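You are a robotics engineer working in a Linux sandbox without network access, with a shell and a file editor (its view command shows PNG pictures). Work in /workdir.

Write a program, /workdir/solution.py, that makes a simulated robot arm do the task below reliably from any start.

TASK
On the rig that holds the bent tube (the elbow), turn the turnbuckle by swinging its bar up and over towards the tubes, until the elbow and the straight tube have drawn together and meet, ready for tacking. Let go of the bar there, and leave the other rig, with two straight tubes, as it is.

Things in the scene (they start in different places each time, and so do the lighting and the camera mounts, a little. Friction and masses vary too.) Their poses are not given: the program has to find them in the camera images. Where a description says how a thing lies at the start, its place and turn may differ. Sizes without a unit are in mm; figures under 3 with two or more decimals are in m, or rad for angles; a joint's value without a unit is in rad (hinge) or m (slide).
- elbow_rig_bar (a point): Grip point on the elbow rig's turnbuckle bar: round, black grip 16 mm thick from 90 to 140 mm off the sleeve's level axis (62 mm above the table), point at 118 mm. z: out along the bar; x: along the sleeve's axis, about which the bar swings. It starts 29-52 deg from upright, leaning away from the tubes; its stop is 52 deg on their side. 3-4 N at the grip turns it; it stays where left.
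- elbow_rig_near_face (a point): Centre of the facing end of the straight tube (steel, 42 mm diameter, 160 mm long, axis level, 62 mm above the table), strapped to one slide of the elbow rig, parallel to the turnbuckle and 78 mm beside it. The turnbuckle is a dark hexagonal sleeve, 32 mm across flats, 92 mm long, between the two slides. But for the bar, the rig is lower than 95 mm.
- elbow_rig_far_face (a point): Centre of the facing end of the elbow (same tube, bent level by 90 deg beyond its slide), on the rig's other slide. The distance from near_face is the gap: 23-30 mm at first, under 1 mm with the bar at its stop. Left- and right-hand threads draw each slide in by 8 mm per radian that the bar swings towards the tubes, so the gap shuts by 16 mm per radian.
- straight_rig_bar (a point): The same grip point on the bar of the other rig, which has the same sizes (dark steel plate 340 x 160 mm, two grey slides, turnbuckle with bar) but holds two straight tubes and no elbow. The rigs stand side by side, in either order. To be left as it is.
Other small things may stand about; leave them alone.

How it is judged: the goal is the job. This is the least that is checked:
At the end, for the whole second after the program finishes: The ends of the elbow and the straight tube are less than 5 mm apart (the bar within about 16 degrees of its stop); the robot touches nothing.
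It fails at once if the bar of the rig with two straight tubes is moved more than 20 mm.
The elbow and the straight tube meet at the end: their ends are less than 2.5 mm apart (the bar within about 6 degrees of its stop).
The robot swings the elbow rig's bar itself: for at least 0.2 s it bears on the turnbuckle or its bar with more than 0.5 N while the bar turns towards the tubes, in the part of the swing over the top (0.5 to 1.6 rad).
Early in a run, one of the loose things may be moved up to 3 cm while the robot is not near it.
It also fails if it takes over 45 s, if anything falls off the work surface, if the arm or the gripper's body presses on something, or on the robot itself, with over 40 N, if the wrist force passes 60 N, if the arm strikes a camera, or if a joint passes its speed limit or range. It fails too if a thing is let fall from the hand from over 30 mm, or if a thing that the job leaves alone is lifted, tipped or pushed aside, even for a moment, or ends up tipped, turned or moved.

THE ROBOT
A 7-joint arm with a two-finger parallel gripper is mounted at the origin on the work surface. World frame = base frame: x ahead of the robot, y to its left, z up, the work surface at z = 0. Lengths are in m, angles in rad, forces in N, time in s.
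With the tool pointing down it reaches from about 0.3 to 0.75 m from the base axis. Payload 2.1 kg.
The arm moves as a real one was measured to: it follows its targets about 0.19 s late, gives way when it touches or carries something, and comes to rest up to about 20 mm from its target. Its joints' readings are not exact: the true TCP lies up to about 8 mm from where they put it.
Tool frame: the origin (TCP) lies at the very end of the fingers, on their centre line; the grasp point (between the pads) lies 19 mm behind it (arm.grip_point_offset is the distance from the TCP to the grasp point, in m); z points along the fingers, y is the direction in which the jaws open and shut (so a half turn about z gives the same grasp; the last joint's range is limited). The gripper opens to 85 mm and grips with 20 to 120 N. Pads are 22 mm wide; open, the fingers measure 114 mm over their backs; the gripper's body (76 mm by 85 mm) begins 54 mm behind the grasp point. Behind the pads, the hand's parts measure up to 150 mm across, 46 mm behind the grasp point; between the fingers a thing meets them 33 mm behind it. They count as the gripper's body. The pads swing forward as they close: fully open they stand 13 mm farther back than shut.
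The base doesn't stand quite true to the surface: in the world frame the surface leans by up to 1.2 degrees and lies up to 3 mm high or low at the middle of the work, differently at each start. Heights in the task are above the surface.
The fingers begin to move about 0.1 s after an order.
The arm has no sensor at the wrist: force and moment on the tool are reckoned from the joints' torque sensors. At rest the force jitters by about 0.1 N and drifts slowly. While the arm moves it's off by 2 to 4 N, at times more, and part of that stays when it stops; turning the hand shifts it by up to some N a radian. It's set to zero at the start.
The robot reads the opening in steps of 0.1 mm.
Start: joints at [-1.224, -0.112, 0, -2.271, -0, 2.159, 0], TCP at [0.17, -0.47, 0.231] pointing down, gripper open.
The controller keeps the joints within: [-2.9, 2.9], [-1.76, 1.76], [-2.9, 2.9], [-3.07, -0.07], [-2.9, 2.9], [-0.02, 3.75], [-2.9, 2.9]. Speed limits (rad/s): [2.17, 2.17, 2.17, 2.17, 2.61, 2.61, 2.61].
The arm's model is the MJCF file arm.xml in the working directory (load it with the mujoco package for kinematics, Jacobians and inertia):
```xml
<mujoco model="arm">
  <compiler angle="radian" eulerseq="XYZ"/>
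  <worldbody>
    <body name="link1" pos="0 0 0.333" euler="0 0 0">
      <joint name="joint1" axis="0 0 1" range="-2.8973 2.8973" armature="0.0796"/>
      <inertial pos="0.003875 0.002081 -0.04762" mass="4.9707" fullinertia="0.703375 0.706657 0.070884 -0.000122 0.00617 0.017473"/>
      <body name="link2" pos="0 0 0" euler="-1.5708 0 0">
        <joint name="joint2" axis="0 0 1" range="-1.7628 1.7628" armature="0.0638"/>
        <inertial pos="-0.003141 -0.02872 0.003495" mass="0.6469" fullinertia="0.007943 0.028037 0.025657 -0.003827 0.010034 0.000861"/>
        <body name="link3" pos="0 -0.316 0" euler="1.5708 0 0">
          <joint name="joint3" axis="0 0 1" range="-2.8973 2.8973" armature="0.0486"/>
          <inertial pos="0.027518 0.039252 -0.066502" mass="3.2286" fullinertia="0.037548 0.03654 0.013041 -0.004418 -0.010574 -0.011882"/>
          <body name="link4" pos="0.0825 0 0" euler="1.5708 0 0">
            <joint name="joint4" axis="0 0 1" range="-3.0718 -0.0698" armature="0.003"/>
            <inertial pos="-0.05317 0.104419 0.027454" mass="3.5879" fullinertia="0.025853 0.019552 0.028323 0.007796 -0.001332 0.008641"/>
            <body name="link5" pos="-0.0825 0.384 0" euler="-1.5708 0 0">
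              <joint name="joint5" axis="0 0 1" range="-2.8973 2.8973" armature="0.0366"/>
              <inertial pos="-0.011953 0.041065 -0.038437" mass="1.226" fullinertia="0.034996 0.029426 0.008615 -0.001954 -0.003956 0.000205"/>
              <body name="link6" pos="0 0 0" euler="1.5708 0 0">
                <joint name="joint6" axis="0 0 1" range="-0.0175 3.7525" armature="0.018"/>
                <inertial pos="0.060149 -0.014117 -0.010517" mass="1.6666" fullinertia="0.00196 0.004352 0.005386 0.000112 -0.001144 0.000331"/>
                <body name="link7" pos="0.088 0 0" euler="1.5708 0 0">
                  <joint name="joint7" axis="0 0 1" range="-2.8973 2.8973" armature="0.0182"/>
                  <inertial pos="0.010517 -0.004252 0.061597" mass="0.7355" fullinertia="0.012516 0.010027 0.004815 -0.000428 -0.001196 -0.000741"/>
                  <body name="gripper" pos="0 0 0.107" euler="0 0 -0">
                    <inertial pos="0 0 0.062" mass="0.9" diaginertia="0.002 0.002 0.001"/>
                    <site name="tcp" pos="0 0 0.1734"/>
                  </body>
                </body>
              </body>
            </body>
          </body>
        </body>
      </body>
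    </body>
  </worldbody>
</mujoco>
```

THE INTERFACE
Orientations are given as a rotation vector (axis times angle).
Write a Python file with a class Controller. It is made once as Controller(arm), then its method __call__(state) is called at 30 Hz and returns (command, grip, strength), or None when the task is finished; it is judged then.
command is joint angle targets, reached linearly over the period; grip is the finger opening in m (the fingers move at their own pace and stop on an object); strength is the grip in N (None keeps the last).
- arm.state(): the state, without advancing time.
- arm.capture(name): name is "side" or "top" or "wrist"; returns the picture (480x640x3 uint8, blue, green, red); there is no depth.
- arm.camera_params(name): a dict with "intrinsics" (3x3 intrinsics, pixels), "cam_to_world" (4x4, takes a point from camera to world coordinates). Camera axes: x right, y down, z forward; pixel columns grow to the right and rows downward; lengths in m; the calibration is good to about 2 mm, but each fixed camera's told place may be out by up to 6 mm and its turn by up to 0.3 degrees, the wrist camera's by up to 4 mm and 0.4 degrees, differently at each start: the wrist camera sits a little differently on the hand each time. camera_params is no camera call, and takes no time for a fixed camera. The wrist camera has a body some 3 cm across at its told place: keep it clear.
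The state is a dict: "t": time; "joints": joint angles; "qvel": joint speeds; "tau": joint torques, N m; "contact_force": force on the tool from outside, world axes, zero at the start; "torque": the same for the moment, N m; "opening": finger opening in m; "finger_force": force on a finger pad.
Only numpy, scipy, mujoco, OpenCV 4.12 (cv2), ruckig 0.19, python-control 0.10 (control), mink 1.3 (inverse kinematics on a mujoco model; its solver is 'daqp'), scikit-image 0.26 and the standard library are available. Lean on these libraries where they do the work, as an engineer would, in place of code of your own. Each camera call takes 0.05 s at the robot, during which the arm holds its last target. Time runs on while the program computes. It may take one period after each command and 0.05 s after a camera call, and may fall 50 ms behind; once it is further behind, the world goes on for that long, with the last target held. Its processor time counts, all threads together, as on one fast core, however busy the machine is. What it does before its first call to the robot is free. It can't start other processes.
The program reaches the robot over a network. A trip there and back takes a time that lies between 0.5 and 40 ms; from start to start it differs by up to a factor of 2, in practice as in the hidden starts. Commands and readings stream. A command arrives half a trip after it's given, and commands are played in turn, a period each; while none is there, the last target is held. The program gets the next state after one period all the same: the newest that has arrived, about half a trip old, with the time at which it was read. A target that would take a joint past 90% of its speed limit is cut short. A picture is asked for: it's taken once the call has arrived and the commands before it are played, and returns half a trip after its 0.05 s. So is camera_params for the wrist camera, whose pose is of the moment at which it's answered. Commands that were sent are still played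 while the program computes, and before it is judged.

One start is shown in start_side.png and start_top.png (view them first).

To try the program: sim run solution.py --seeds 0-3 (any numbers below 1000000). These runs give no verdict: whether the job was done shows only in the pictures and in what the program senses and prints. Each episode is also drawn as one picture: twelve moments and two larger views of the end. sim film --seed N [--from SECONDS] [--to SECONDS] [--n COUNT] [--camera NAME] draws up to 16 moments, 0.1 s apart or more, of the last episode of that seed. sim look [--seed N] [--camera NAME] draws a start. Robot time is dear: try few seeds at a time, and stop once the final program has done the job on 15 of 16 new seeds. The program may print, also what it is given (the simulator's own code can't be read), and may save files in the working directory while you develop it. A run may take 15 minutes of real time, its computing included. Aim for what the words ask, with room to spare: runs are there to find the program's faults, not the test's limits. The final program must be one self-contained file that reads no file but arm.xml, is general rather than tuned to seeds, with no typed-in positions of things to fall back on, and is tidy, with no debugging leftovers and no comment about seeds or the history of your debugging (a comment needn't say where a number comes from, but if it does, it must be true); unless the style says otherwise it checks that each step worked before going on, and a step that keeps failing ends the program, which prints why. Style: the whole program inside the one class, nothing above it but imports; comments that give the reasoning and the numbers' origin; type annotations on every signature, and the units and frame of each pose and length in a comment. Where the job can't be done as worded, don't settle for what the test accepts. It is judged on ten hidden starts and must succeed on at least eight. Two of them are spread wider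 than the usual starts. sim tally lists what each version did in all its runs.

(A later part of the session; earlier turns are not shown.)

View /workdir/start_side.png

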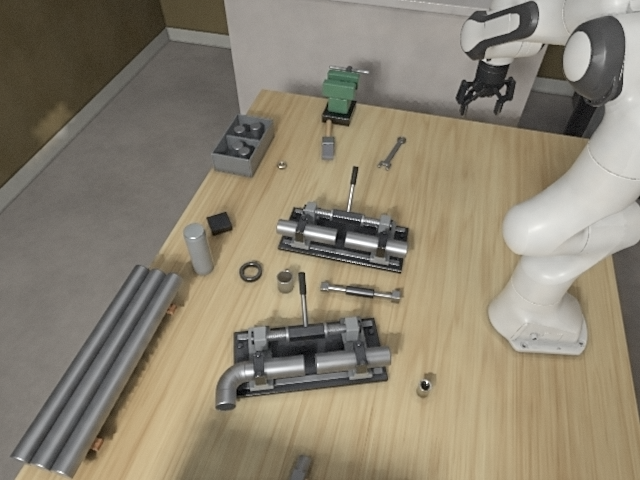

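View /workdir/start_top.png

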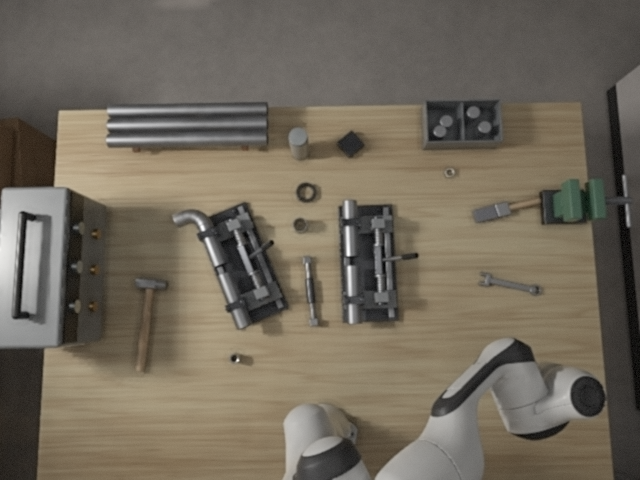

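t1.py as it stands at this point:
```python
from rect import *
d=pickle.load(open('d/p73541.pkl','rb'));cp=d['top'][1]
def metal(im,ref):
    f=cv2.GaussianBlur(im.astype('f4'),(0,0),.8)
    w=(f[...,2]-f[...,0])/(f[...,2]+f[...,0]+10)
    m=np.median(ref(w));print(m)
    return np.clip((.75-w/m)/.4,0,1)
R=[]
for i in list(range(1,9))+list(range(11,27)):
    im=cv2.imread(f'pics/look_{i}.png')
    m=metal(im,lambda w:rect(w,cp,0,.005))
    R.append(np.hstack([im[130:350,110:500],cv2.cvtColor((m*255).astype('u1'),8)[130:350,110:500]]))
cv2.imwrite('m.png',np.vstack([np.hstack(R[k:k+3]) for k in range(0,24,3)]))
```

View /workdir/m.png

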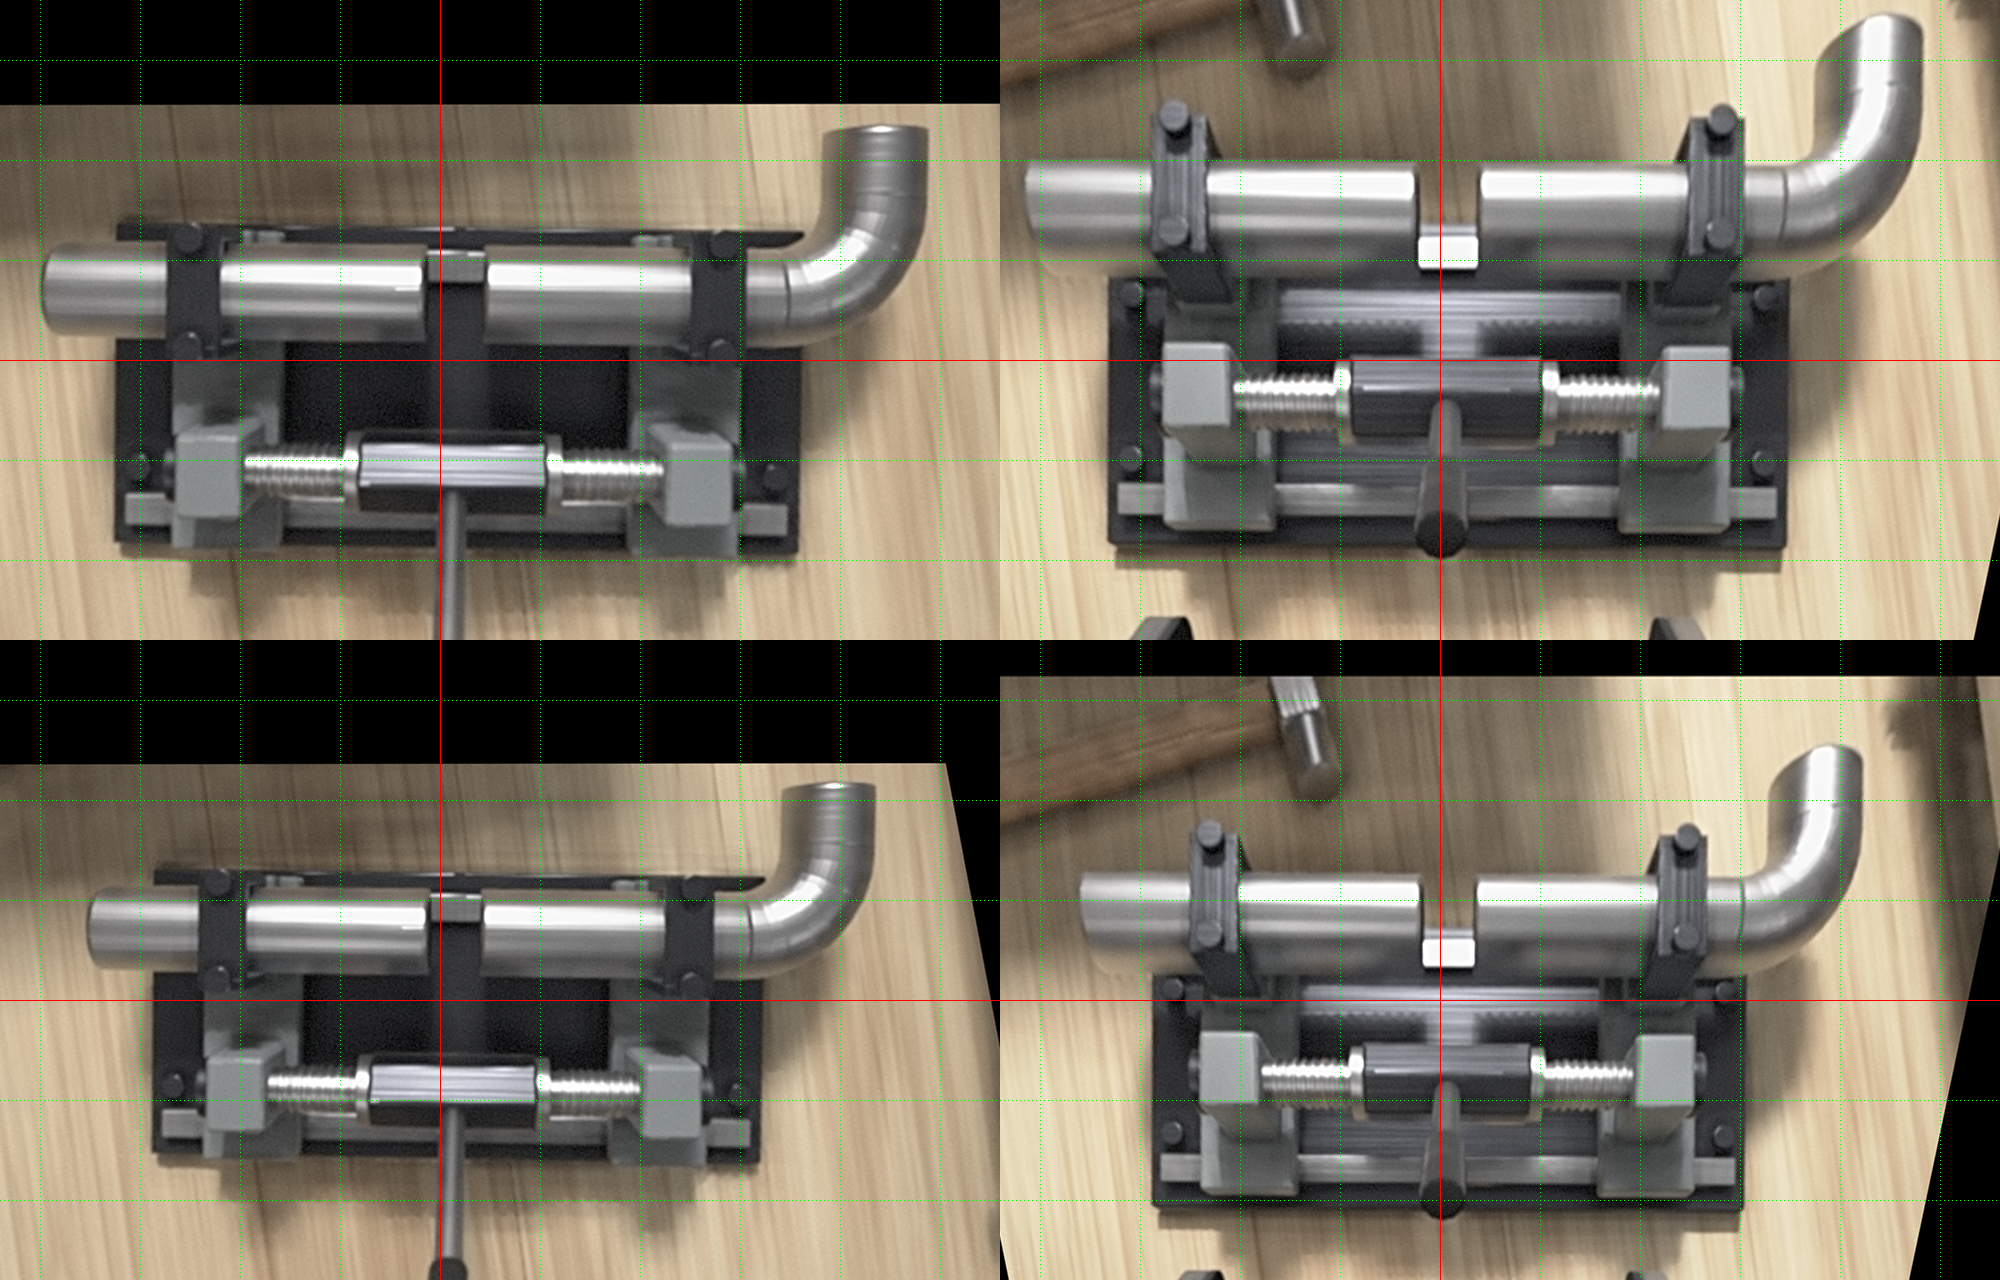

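```bash
cd /workdir; cat > solution.py <<'E'
from collections import deque
from collections.abc import Generator, Iterator
from typing import Any

import cv2
import mink
import mujoco
import numpy as np
import ruckig
from scipy.optimize import least_squares
from scipy.spatial.transform import Rotation


class Controller:
    """Shuts the gap on the elbow rig by swinging its turnbuckle bar to the stop.

    The top camera finds both rigs and tells which holds the elbow. The wrist camera
    then places that rig and its bar relative to the arm. The hand takes the grip with
    its jaws along the sleeve's axis, carries it round until it feels the stop, lets go
    and looks again.

    Lengths are in m, angles in rad, forces in N, times in s. A pose is a 4x4 matrix.
    World frame: the robot's base.
    Rig frame: origin at the sleeve's centre, x along the sleeve towards the elbow,
    y towards the tubes, z up. A "rig" is the pose of that frame in the world.
    The bar's "angle" and the hand's "tilt" are about the rig's x axis, counted from
    upright and positive towards the tubes.
    """

    class Failure(Exception):
        """A step that could not be made to work; the message says why."""

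    # Sizes given in the task (m, rig frame, unless noted).
    AXIS_HEIGHT = 0.062  # above the table
    PLATE_HALF_X, PLATE_HALF_Y = 0.170, 0.080
    TUBE_Y, TUBE_RADIUS = 0.078, 0.021
    GRIP_FROM, GRIP_TO, GRIP_RADIUS = 0.090, 0.140, 0.008
    START_ANGLES = (np.radians(-52), np.radians(-29))
    STOP_ANGLE = np.radians(52)
    GAP_RATE = 0.016  # m of gap per rad of swing

    # Sizes measured in wrist pictures (m, rig frame).
    PLATE_Y, PLATE_Z = 0.030, -0.050  # centre of the plate's top face
    ELBOW_RUN, ELBOW_BEND = 0.125, 0.048  # straight part before the bend; bend radius

    # The arm, as given in the task.
    PERIOD = 1 / 30  # s
    LAG_STEPS = 7  # periods: 0.19 s of lag plus a network trip
    OPEN = 0.085  # m
    STRENGTH = 20.0  # N: the lightest grip, so that the bar can pivot between the pads

    # The bar's tip is then 20 mm behind the grasp point, where there is room for 33 mm.
    HOLD_RADIUS = 0.120  # m from the sleeve's axis
    STANDOFF = 0.060  # m back along the fingers: their ends are clear of the bar's tip
    VIEW_HEIGHT = 0.275  # m, grasp point above the sleeve: the whole rig is in the picture
    TILTS = (np.radians(-35), np.radians(15))
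    ATTEMPTS = 3

    def __init__(self, arm: Any) -> None:
        self.arm = arm
        model = mujoco.MjModel.from_xml_path("arm.xml")
        self.kinematics = mink.Configuration(model)
        self.tcp_task = mink.FrameTask("tcp", "site", 1.0, 0.3, lm_damping=0.1)
        # A weak pull of joint 3 to zero spends the spare freedom on an upright elbow.
        self.posture_task = mink.PostureTask(model, np.array([0, 0, 0.01, 0, 0, 0, 0]))
        self.posture_task.set_target(np.zeros(7))
        # The arm is straight, and so singular, with joint 4 at -0.47 rad: stay short of it.
        model.jnt_range[3, 1] = -0.6
        self.limits = [mink.ConfigurationLimit(model, min_distance_from_limits=0.15)]

        self.state = arm.state()
        self.target = np.array(self.state["joints"])  # rad
        self.past_targets = deque([self.target] * self.LAG_STEPS, maxlen=self.LAG_STEPS)
        self.trim = np.zeros(7)  # rad, added to the target to cancel the arm's resting error
        self.opening = self.OPEN  # m, as ordered
        self.job = self.run()

    def __call__(self, state: dict) -> tuple[np.ndarray, float, float] | None:
        self.state = state
        try:
            return next(self.job, None)
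        except self.Failure as failure:
            print(f"Giving up: {failure}.")
            return None

    # ------------------------------------------------------------------ the job

    def run(self) -> Iterator[tuple]:
        """The whole job; like every step below, it yields one command per period."""
        rig, other_rig = self.find_rigs()

        # Rise to the viewing height first, so that the hand crosses well above the bars.
        raised = self.tcp_pose(self.target)  # world frame
        raised[2, 3] = self.view_pose(rig)[2, 3]
        yield from self.move_joints(self.reach(raised))
        rig, angle = yield from self.inspect(rig, *self.START_ANGLES)

        for _ in range(self.ATTEMPTS):
            tilts = self.choose_tilts(rig, angle)
            held = yield from self.take_bar(rig, angle, tilts[0])
            stopped = False
            if held:
                angle, stopped = yield from self.swing(rig, angle, tilts)
            yield from self.let_go()
            rig, angle = yield from self.inspect(rig, angle - 0.3, angle + 0.1)
            gap = self.gap(angle)
            if stopped and gap < 0.0015:
                print(f"Done: stop felt, bar seen at {np.degrees(angle):.1f} deg.")
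                return
            print(f"Not shut yet: bar seen at {np.degrees(angle):.1f} deg, {held=}, {stopped=}.")
        raise self.Failure("the bar could not be brought to its stop")

    def inspect(
        self, rig: np.ndarray, low: float, high: float
    ) -> Generator[tuple, None, tuple[np.ndarray, float]]:
        """Looks down on the rig; returns its pose (world) and the bar's angle (rad).

        The bar is expected between the angles low and high.
        """
        # A failed look is repeated from a little aside (m, rig frame), which moves the glare.
        for aside in ((0, 0, 0), (-0.02, 0.02, 0.02), (-0.02, -0.02, 0.03)):
            yield from self.move_joints(self.reach(self.view_pose(rig @ self.pose(aside))))
            yield from self.hold(0.5)
            picture = self.arm.capture("wrist")
            found = self.fit_rig(picture, self.arm.camera_params("wrist"), rig, low, high)
            if found is not None:
                return found
        raise self.Failure("the wrist camera cannot make out the elbow rig and its bar")

    def choose_tilts(self, rig: np.ndarray, angle: float) -> tuple[float, float]:
        """The hand's tilts (rad) at the start and at the end of the swing."""
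        tilts = []
        for bar_angle in (angle, self.STOP_ANGLE + 0.2):
            wanted = np.clip(bar_angle, *self.TILTS)
            options = wanted + np.radians(np.arange(-70, 71, 10))
            for tilt in sorted(options[abs(options) < 0.7], key=lambda t: abs(t - wanted)):
                poses = (self.hand_pose(rig, bar_angle, tilt, back) for back in (0, self.STANDOFF))
                if all(self.solve(pose)[1] for pose in poses):
                    tilts.append(tilt)
                    break
            else:
                raise self.Failure("the bar is out of reach")
        return tilts[0], tilts[1]

    def take_bar(self, rig: np.ndarray, angle: float, tilt: float) -> Generator[tuple, None, bool]:
        """Closes the fingers on the bar's grip; returns whether they hold it."""
        self.opening = 0.06  # 22 mm of room on either side of the grip
        yield from self.move_joints(self.reach(self.hand_pose(rig, angle, tilt, self.STANDOFF)))
        yield from self.hold(0.3)
        free_force = self.state["contact_force"]
        for (back,) in self.profile([self.STANDOFF], [0.0], 0.08, 0.3):
            yield self.command(self.reach(self.hand_pose(rig, angle, tilt, back)), trim=True)
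            # Nothing should be touched yet; 12 N is three times the reading's error in motion.
            if np.linalg.norm(self.state["contact_force"] - free_force) > 12:
                return False
        yield from self.hold(0.8, trim=True)
        self.opening = 0.0
        yield from self.hold(1.0)
        return self.holds_bar()

    def holds_bar(self) -> bool:
        """Whether the shut fingers stand apart by the grip's thickness, within 4 mm."""
        return bool(abs(self.state["opening"] - 2 * self.GRIP_RADIUS) < 0.004)

    def swing(
        self, rig: np.ndarray, start: float, tilts: tuple[float, float]
    ) -> Generator[tuple, None, tuple[float, bool]]:
        """Carries the bar round; returns the angle reached (rad) and whether the stop was felt."""
        ordered, speed = start, 0.0  # rad, rad/s
        angles, drags = [], []  # rad, N
        while ordered < self.STOP_ANGLE + 0.35:
            wanted_speed = 0.45 if ordered < self.STOP_ANGLE - 0.1 else 0.12
            speed += np.clip(wanted_speed - speed, -self.PERIOD, self.PERIOD)
            ordered += speed * self.PERIOD
            tilt = np.interp(ordered, (start, max(self.STOP_ANGLE, start + 0.5)), tilts)
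            self.trim = 0.95 * self.trim
            yield self.command(self.solve(self.hand_pose(rig, ordered, tilt))[0])

            angle = self.hand_angle(rig)
            force = self.state["contact_force"] @ rig[:3, :3]  # N, rig frame
            angles.append(angle)
            drags.append(force @ (0, -np.cos(angle), np.sin(angle)))
            if not self.holds_bar():
                break
            if angle > self.STOP_ANGLE - 0.15 and len(angles) > 10:
                if np.mean(drags[-3:]) > 12 and angle - angles[-10] < 0.015:
                    return angle, True
            if np.linalg.norm(force) > 28:
                break
        return self.hand_angle(rig), False

    def let_go(self) -> Iterator[tuple]:
        """Takes the load off the bar, opens the hand and draws it back along the fingers."""
        self.target, self.trim = self.target + self.trim, np.zeros(7)
        yield from self.move_joints(np.array(self.state["joints"]))
        self.opening = self.OPEN
        yield from self.hold(0.7)
        if self.state["opening"] < 4 * self.GRIP_RADIUS:
            raise self.Failure("the fingers do not open")
        start = self.tcp_pose(self.target)  # world frame
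        for (back,) in self.profile([0.0], [self.STANDOFF], 0.12, 0.4):
            yield self.command(self.solve(start @ self.pose((0, 0, -back)))[0])

    # ------------------------------------------------------------------ geometry

    @staticmethod
    def pose(position: Any, rotation: Any = (0, 0, 0)) -> np.ndarray:
        """A pose from a position (m) and a rotation vector (rad), in the frame they are in."""
        pose = np.eye(4)
        pose[:3, :3] = Rotation.from_rotvec(rotation).as_matrix()
        pose[:3, 3] = position
        return pose

    @staticmethod
    def transform(pose: np.ndarray, points: np.ndarray) -> np.ndarray:
        """Takes points (m) from a pose's own frame to the frame the pose is given in."""
        return points @ pose[:3, :3].T + pose[:3, 3]

    @staticmethod
    def bar_direction(angle: float) -> np.ndarray:
        """Unit vector out along the bar, rig frame."""
        return np.array([0, np.sin(angle), np.cos(angle)])

    def gap(self, angle: float) -> float:
        """The gap (m) at a bar angle, taking "under 1 mm" at the stop as 0.5 mm."""
        return 0.0005 + self.GAP_RATE * (self.STOP_ANGLE - angle)

    def tool_at(self, rig: np.ndarray, point: np.ndarray, tilt: float) -> np.ndarray:
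        """TCP pose (world) that puts the grasp point at a point (m, rig frame).

        The jaws lie along the sleeve and the wrist camera is on the tubes' side, from
        where it sees the bar at its start side-on and against the table.
        """
        fingers, jaws = -self.bar_direction(tilt), np.array([-1.0, 0, 0])
        tool = self.pose(point + self.arm.grip_point_offset * fingers)  # rig frame
        tool[:3, :3] = np.column_stack([np.cross(jaws, fingers), jaws, fingers])
        return rig @ tool

    def view_pose(self, rig: np.ndarray) -> np.ndarray:
        """TCP pose (world) from which the wrist camera looks at the rig."""
        return self.tool_at(rig, np.array([0, 0, self.VIEW_HEIGHT]), 0.0)

    def hand_pose(self, rig: np.ndarray, angle: float, tilt: float, back: float = 0) -> np.ndarray:
        """TCP pose (world) that holds the bar at an angle, or stands back (m) from there."""
        point = self.HOLD_RADIUS * self.bar_direction(angle) + back * self.bar_direction(tilt)
        return self.tool_at(rig, point, tilt)

    def hand_angle(self, rig: np.ndarray) -> float:
        """The grasp point's angle (rad) about the sleeve, from the joints' readings."""
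        tool = np.linalg.inv(rig) @ self.tcp_pose(self.state["joints"])  # rig frame
        point = tool[:3, 3] - self.arm.grip_point_offset * tool[:3, 2]
        return float(np.arctan2(point[1], point[2]))

    # ------------------------------------------------------------------ motion

    def tcp_pose(self, joints: np.ndarray) -> np.ndarray:
        """TCP pose (world) at the given joint angles."""
        self.kinematics.update(joints)
        return self.kinematics.get_transform_frame_to_world("tcp", "site").as_matrix()

    def solve(self, pose: np.ndarray) -> tuple[np.ndarray, bool]:
        """Joint angles near the present ones for a TCP pose (world), and whether they meet it."""
        self.kinematics.update(self.target)
        self.tcp_task.set_target(mink.SE3.from_matrix(pose))
        tasks = [self.tcp_task, self.posture_task]
        for _ in range(30):
            step = mink.solve_ik(self.kinematics, tasks, 1.0, "daqp", 1e-5, limits=self.limits)
            size = np.abs(step).max()  # rad
            if size < 1e-4:
                break
            # Short steps keep the solution on the branch that the arm is on.
            self.kinematics.integrate_inplace(step, min(1.0, 0.3 / size))
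        miss = np.linalg.norm(self.tcp_task.compute_error(self.kinematics))  # m and rad
        return self.kinematics.q.copy(), bool(miss < 0.003)

    def reach(self, pose: np.ndarray) -> np.ndarray:
        """Joint angles for a TCP pose (world) that has to be met."""
        joints, met = self.solve(pose)
        if not met:
            raise self.Failure(f"the arm cannot reach {pose[:3, 3].round(3)}")
        return joints

    def profile(
        self, start: Any, goal: Any, speed: float, acceleration: float
    ) -> Iterator[np.ndarray]:
        """A jerk-limited path from rest to rest, one point per period, in the caller's units."""
        size = len(start)
        request, path = ruckig.InputParameter(size), ruckig.Trajectory(size)
        request.current_position, request.target_position = list(start), list(goal)
        request.max_velocity = [speed] * size
        request.max_acceleration = [acceleration] * size
        request.max_jerk = [5 * acceleration] * size
        request.synchronization = ruckig.Synchronization.Phase
        ruckig.Ruckig(size).calculate(request, path)
        for time in np.arange(0, path.duration, self.PERIOD) + self.PERIOD:
            yield np.array(path.at_time(min(time, path.duration))[0])

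    def command(self, joints: np.ndarray, trim: bool = False) -> tuple[np.ndarray, float, float]:
        """One period's command. With trim, the joints' error is integrated away.

        The error is taken against the target of one lag ago, so that lag isn't mistaken
        for error; a gain of 2/s is slow enough beside that lag not to overshoot.
        """
        if trim:
            error = self.past_targets[0] - self.state["joints"]
            self.trim = np.clip(self.trim + 2.0 * self.PERIOD * error, -0.07, 0.07)
        self.target = joints
        self.past_targets.append(joints)
        return joints + self.trim, self.opening, self.STRENGTH

    def move_joints(self, goal: np.ndarray) -> Iterator[tuple]:
        """Moves to joint angles at no more than 1.2 rad/s, about half the speed limit."""
        for joints in self.profile(self.target, goal, 1.2, 2.5):
            yield self.command(joints)

    def hold(self, seconds: float, trim: bool = False) -> Iterator[tuple]:
        """Keeps the present target."""
        for _ in range(round(seconds / self.PERIOD)):
            yield self.command(self.target, trim)

    # ------------------------------------------------------------------ vision

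    def project(self, points: np.ndarray, camera: dict) -> np.ndarray:
        """Pixels (column, row) of points (m, world frame)."""
        pose = camera["cam_to_world"]
        rays = (points - pose[:3, 3]) @ pose[:3, :3] @ camera["intrinsics"].T
        return rays[..., :2] / rays[..., 2:]

    @staticmethod
    def sample(image: np.ndarray, pixels: np.ndarray) -> np.ndarray:
        """The image's values at a 2-D array of pixels (column, row)."""
        return cv2.remap(
            image, pixels.astype(np.float32), None, cv2.INTER_LINEAR, None, cv2.BORDER_REPLICATE
        )

    @staticmethod
    def metal_mask(picture: np.ndarray) -> np.ndarray:
        """1 where the picture is grey and 0 where it has the table's warm colour.

        Red over blue, as a ratio, survives shadows. Wood is the warmest large thing in
        view, so the 70th percentile gives its value under the present lighting.
        """
        blue, _, red = cv2.split(cv2.GaussianBlur(picture.astype(np.float32), (0, 0), 0.8))
        warmth = (red - blue) / (red + blue + 10)
        share = warmth / np.percentile(warmth[::4, ::4], 70)
        return np.clip((0.8 - share) / 0.4, 0, 1).astype(np.float32)

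    def elbow_line(self, angle: float) -> tuple[np.ndarray, np.ndarray]:
        """Centre line (m) and tangents of the elbow where it overhangs the plate, rig frame."""
        turn = np.linspace(0.8, np.pi / 2, 10)
        sin, cos, zero = np.sin(turn), np.cos(turn), np.zeros_like(turn)
        start = np.array([self.gap(angle) / 2 + self.ELBOW_RUN, self.TUBE_Y, 0])
        line = start + self.ELBOW_BEND * np.column_stack([sin, 1 - cos, zero])
        tangents = np.column_stack([cos, sin, zero])
        tail = line[-1] + np.outer(np.linspace(0.004, 0.020, 5), tangents[-1])
        return np.vstack([line, tail]), np.vstack([tangents, np.tile(tangents[-1], (5, 1))])

    def find_plates(self, metal: np.ndarray, camera: dict) -> list[np.ndarray]:
        """Poses (world) of the two likeliest plates' centres, each known up to a half turn."""
        cell = 0.005  # m; the top camera resolves about 3 mm
        # A plan of all that the arm can reach ahead of it (m, world frame), at plate height.
        x, y = np.mgrid[0.1:0.95:cell, -0.75:0.75:cell]
        plan = self.sample(metal, self.project(np.dstack([x, y, np.full_like(x, 0.02)]), camera))
        u, v = np.mgrid[-44:45, -44:45] * cell
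        yaws = np.radians(np.arange(-90, 90, 3))
        scores = []
        for yaw in yaws:
            along, across = u * np.cos(yaw) + v * np.sin(yaw), v * np.cos(yaw) - u * np.sin(yaw)
            beyond = np.maximum(abs(along) - self.PLATE_HALF_X, abs(across) - self.PLATE_HALF_Y)
            # Metal all over the plate and wood in a 30 mm band round it scores 1.
            plate, band = beyond < 0, (beyond > 0.003) & (beyond < 0.03)
            kernel = (plate / plate.sum() - band / band.sum()).astype(np.float32)
            scores.append(cv2.filter2D(plan, -1, kernel))
        scores = np.array(scores)
        best = scores.max(axis=0)
        plates = []
        while len(plates) < 2 and best.max() > 0.55:
            i, j = np.unravel_index(best.argmax(), best.shape)
            yaw = yaws[scores[:, i, j].argmax()]
            plates.append(self.pose((x[i, j], y[i, j], 0), (0, 0, yaw)))
            best[np.hypot(x - x[i, j], y - y[i, j]) < 2 * self.PLATE_HALF_Y] = 0
        return plates

    def elbow_score(self, metal: np.ndarray, camera: dict, rig: np.ndarray) -> float:
        """Near 1 if the rig has metal where the elbow would be and wood beside it; else near 0."""
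        line, tangents = self.elbow_line(np.mean(self.START_ANGLES))
        aside = 1.8 * self.TUBE_RADIUS * np.cross(tangents, (0, 0, 1))
        lines = np.array([line, line + aside, line - aside])  # m, rig frame
        scores = []
        # The plate alone places the elbow to about 2 cm, so search that far.
        for shift in np.mgrid[-4:5, -4:5, 0:1].reshape(3, -1).T * 0.005:
            pixels = self.project(self.transform(rig, lines + shift), camera)
            on, right, left = self.sample(metal, pixels)
            scores.append(np.percentile(on, 20) - np.mean(left + right) / 2)
        return float(max(scores))

    def find_rigs(self) -> tuple[np.ndarray, np.ndarray]:
        """Rough poses (world, good to about 2 cm) of the elbow rig and of the other rig."""
        to_sleeve = self.pose((0, -self.PLATE_Y, self.AXIS_HEIGHT))
        for _ in range(self.ATTEMPTS):
            metal, camera = self.metal_mask(self.arm.capture("top")), self.arm.camera_params("top")
            plates = self.find_plates(metal, camera)
            rigs = [
                plate @ self.pose((0, 0, 0), (0, 0, turn)) @ to_sleeve
                for plate in plates
                for turn in (0, np.pi)
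            ]
            scores = [self.elbow_score(metal, camera, rig) for rig in rigs]
            if len(plates) == 2 and max(scores) > sorted(scores)[-2] + 0.2:
                best = int(np.argmax(scores))
                return rigs[best], rigs[best ^ 2]
        raise self.Failure("the top camera does not show one rig with an elbow and one without")

    def outline(self, angle: float, eye: np.ndarray) -> dict[str, np.ndarray]:
        """The edges of plate, elbow and grip as seen from eye (m, rig frame).

        Each row is a point on an edge (m) and the direction out of the part, rig frame.
        """

        def edge(points: np.ndarray, outward: Any) -> np.ndarray:
            return np.hstack([points, np.broadcast_to(outward, points.shape)])

        def flanks(line: np.ndarray, tangents: np.ndarray, radius: float) -> list[np.ndarray]:
            normals = np.cross(tangents, line - eye)
            normals /= np.linalg.norm(normals, axis=1, keepdims=True)
            return [edge(line + radius * side * normals, side * normals) for side in (-1, 1)]

        # Only those stretches of the plate's rim that slides, tubes and bar leave in sight.
        end, z = self.PLATE_HALF_X, self.PLATE_Z
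        near, far = self.PLATE_Y - self.PLATE_HALF_Y, self.PLATE_Y + self.PLATE_HALF_Y
        half_rim = np.vstack([
            edge(np.linspace((end, near + 0.005, z), (end, 0.04, z), 16), (1, 0, 0)),
            edge(np.linspace((0.02, near, z), (0.06, near, z), 6), (0, -1, 0)),
            edge(np.linspace((0.15, near, z), (0.165, near, z), 5), (0, -1, 0)),
            edge(np.linspace((0.02, far, z), (0.095, far, z), 10), (0, 1, 0)),
        ])

        bar = self.bar_direction(angle)
        grip_line = np.outer(np.linspace(self.GRIP_FROM + 0.005, self.GRIP_TO - 0.005, 10), bar)
        # The grip's picture ends at the side of its end face that lies away from the eye.
        away = np.cross(bar, np.cross(bar, eye))
        away /= np.linalg.norm(away)
        turn = np.linspace(-0.5, 0.5, 7)
        rim = np.outer(np.cos(turn), away) + np.outer(np.sin(turn), np.cross(bar, away))
        tip = edge(self.GRIP_TO * bar + self.GRIP_RADIUS * rim, bar + rim)
        return {
            "plate": np.vstack([half_rim, half_rim * (-1, 1, 1, -1, 1, 1)]),
            "elbow": np.vstack(flanks(*self.elbow_line(angle), self.TUBE_RADIUS)),
            "grip": np.vstack(flanks(grip_line, bar, self.GRIP_RADIUS) + [tip]),
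        }

    def edge_pixels(
        self, camera: dict, rig: np.ndarray, angle: float, parts: tuple[str, ...]
    ) -> tuple[np.ndarray, np.ndarray]:
        """Where the parts' edges should be in the picture: pixels and outward unit normals."""
        eye = (np.linalg.inv(rig) @ camera["cam_to_world"])[:3, 3]  # m, rig frame
        outline = self.outline(angle, eye)
        points, outward = np.hsplit(np.vstack([outline[part] for part in parts]), 2)
        pixels = self.project(self.transform(rig, points), camera)
        normals = self.project(self.transform(rig, points + 0.001 * outward), camera) - pixels
        return pixels, normals / np.linalg.norm(normals, axis=1, keepdims=True)

    def find_edges(
        self, image: np.ndarray, pixels: np.ndarray, normals: np.ndarray, span: float
    ) -> np.ndarray:
        """How far along each normal (pixels, within span) the image rises most steeply."""
        steps = np.arange(-span, span + 0.1, 0.25)
        lines = pixels[:, None] + steps[:, None] * normals[:, None]
        half = 0.75 * normals[:, None]
        rise = self.sample(image, lines + half) - self.sample(image, lines - half)
        return steps[rise.argmax(axis=1)]

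    def snap(
        self,
        image: np.ndarray,
        camera: dict,
        rig: np.ndarray,
        angle: float,
        parts: tuple[str, ...],
        span: float,
    ) -> tuple[np.ndarray, float]:
        """Moves the rig (world) and the bar's angle so that the parts' edges meet the image's."""
        pixels, normals = self.edge_pixels(camera, rig, angle, parts)
        found = pixels + self.find_edges(image, pixels, normals, span)[:, None] * normals
        scale = span / 6  # pixels; edges much farther off than this count as clutter

        def moved(change: np.ndarray) -> tuple[np.ndarray, float]:
            return rig @ self.pose(change[:3], change[3:6]), angle + change[6]

        def residuals(change: np.ndarray) -> np.ndarray:
            new_rig, new_angle = moved(change)
            new_pixels = self.edge_pixels(camera, new_rig, new_angle, parts)[0]
            misses = np.sum((new_pixels - found) * normals, axis=1) / scale
            cauchy = np.sign(misses) * np.sqrt(np.log1p(misses**2))
            # The rig stands on the table, which is level to 0.02 rad and within mm of z = 0.
            lean, lift = new_rig[:2, 2] / 0.01, (new_rig[2, 3] - self.AXIS_HEIGHT) / 0.006
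            return np.concatenate([cauchy, lean, [lift, change[6] / 0.05]])

        return moved(least_squares(residuals, np.zeros(7), x_scale="jac", max_nfev=8).x)

    def fit_rig(
        self, picture: np.ndarray, camera: dict, rig: np.ndarray, low: float, high: float
    ) -> tuple[np.ndarray, float] | None:
        """The rig's pose (world) and the bar's angle in a wrist picture; None if they don't fit."""
        metal = self.metal_mask(picture)
        wood = 1 - cv2.GaussianBlur(metal, (0, 0), 2)
        grey = cv2.cvtColor(picture, cv2.COLOR_BGR2GRAY).astype(np.float32)
        light = np.log(cv2.GaussianBlur(grey, (0, 0), 0.7) + 60)

        # Colour is blurred but blind to shadows, so it leads; brightness then sharpens the fit.
        angle = (low + high) / 2
        for span in (36, 18, 9):
            rig, _ = self.snap(wood, camera, rig, angle, ("plate", "elbow"), span)
        rig, _ = self.snap(light, camera, rig, angle, ("plate",), 5)

        def darkness(trial: float) -> float:
            pixels, normals = self.edge_pixels(camera, rig, trial, ("grip",))
            # The rig's lean is still uncertain, which may put the grip some pixels to one side.
            shifted = pixels + np.arange(-8, 9, 2)[:, None, None] * (1, 0)
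            step = self.sample(light, shifted + 3 * normals) - self.sample(light, shifted - 3 * normals)
            return np.minimum(step, 0.5).mean(axis=1).max()

        angle = max(np.arange(low - 0.1, high + 0.1, 0.015), key=darkness)
        for span in (10, 4):
            rig, angle = self.snap(light, camera, rig, angle, ("plate", "grip"), span)

        for part in ("plate", "grip"):
            misses = self.find_edges(light, *self.edge_pixels(camera, rig, angle, (part,)), 6)
            if np.mean(abs(misses) < 1.6) < 0.6:
                return None
        return (rig, angle) if self.elbow_score(metal, camera, rig) > 0.4 else None
E
cat > t2.py <<'E'
from solution import *
import pickle,time,sys,glob
class Arm:
    grip_point_offset=.0187
    def state(s):return {'joints':np.array([-1.224,-.11,0,-2.27,0,2.16,0]),'t':0}
    def capture(s,n):return s.im
    def camera_params(s,n):return s.cp
a=Arm();c=Controller(a)
np.set_printoptions(precision=3,suppress=True,linewidth=170)
def draw(im,cp,rig,ang):
    o=cv2.resize(im,None,fx=2,fy=2,interpolation=cv2.INTER_CUBIC)
    for p in c.edge_pixels(cp,rig,ang,('plate','elbow','grip'))[0]:cv2.circle(o,tuple((p*2+1).astype(int).tolist()),2,(0,0,255),-1)
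    return o
if __name__=='__main__':
  a.cp=pickle.load(open('d/p73541.pkl','rb'))['top'][1]
  es=c.elbow_score;L=[]
  c.elbow_score=lambda *x:(L.append(es(*x)),L[-1])[1]
  for i in list(range(1,9))+list(range(11,35)):
    a.im=cv2.imread(f'pics/look_{i}.png');L.clear();r,o=c.find_rigs();print(i,r[:2,3],o[:2,3],np.array(L))
  R=[]
  for f in('90015','73541','53311'):
    D=pickle.load(open(f'd/w{f}.pkl','rb'));a.im,a.cp=D['top'];r,o=c.find_rigs()
    im,cp,_=D['w'][0];t=time.process_time();rig,ang=c.fit_rig(im,cp,r,*c.START_ANGLES)
    print(time.process_time()-t,r[:3,3],rig[:3,3],Rotation.from_matrix(rig[:3,:3]).as_euler('xyz',True),np.degrees(ang),L[-1])
    R.append(np.hstack([draw(*w[:2],rig,ang)[:800,100:1200] for w in D['w']]))
  cv2.imwrite('m.png',np.vstack(R))
E
python t2.py
```

View /workdir/m.png

```text
1 [ 0.49  -0.245] [0.549 0.286] [0.    0.423 0.997 0.   ]
2 [0.534 0.331] [ 0.568 -0.2  ] [0. 0. 1. 0.]
3 [ 0.547 -0.205] [0.487 0.216] [0. 0. 1. 0.]
4 [0.513 0.336] [ 0.493 -0.227] [0. 0. 1. 0.]
5 [ 0.548 -0.272] [0.583 0.275] [0. 0. 1. 0.]
6 [0.47  0.345] [ 0.59 -0.19] [1. 0. 0. 0.]
7 [ 0.405 -0.275] [0.556 0.276] [0.    0.253 1.    0.   ]
8 [0.524 0.363] [ 0.55 -0.22] [0.    0.    1.    0.305]
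11 [ 0.44  -0.085] [0.533 0.226] [0. 0. 1. 0.]
12 [0.514 0.231] [ 0.538 -0.229] [0. 0. 1. 0.]
13 [0.412 0.331] [ 0.517 -0.224] [0. 0. 1. 0.]
14 [ 0.519 -0.258] [0.51 0.3 ] [0. 0. 1. 0.]
15 [ 0.44  -0.305] [0.585 0.27 ] [0.    0.387 1.    0.   ]
16 [ 0.584 -0.294] [0.591 0.257] [0.063 0.    1.    0.   ]
17 [0.48  0.159] [ 0.54  -0.315] [0.    0.    0.948 0.   ]
18 [ 0.624 -0.202] [0.5   0.215] [0. 0. 1. 0.]
19 [0.515 0.24 ] [ 0.472 -0.27 ] [0. 0. 1. 0.]
20 [ 0.613 -0.157] [0.528 0.22 ] [0.061 0.    0.934 0.   ]
21 [ 0.495 -0.125] [0.53  0.295] [0. 0. 1. 0.]
22 [ 0.447 -0.234] [0.555 0.245] [0. 0. 1. 0.]
23 [0.465 0.2  ] [ 0.53 -0.19] [0. 0. 1. 0.]
24 [ 0.479 -0.303] [0.507 0.225] [0. 0. 1. 0.]
25 [0.495 0.255] [ 0.569 -0.184] [1. 0. 0. 0.]
26 [ 0.42  -0.301] [0.486 0.251] [0. 0. 1. 0.]
27 [0.565 0.23 ] [ 0.479 -0.224] [0.    0.    0.959 0.034]
28 [0.58  0.145] [ 0.554 -0.208] [ 1.     0.    -0.048  0.   ]
29 [ 0.565 -0.27 ] [0.578 0.258] [0. 0. 1. 0.]
30 [0.496 0.346] [ 0.425 -0.225] [0.    0.    1.    0.042]
31 [0.453 0.12 ] [ 0.454 -0.279] [0. 0. 1. 0.]
32 [0.395 0.365] [ 0.582 -0.22 ] [0. 0. 1. 0.]
33 [ 0.466 -0.144] [0.498 0.245] [0. 0. 1. 0.]
34 [ 0.545 -0.24 ] [0.478 0.226] [0.    0.212 0.883 0.   ]
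0.1833009969999999 [0.553 0.311 0.062] [0.557 0.297 0.07 ] [ 0.189 -0.308 12.159] -29.664705384183687 1.0
0.18203645399999946 [ 0.49  -0.245  0.062] [ 0.493 -0.269  0.064] [ 0.184  0.998 -8.974] -59.673082925051546 0.9765816330909729
0.18322776699999999 [0.525 0.315 0.062] [0.53  0.301 0.065] [ 0.325 -0.981 -9.834] -38.16782567242155 1.0
```

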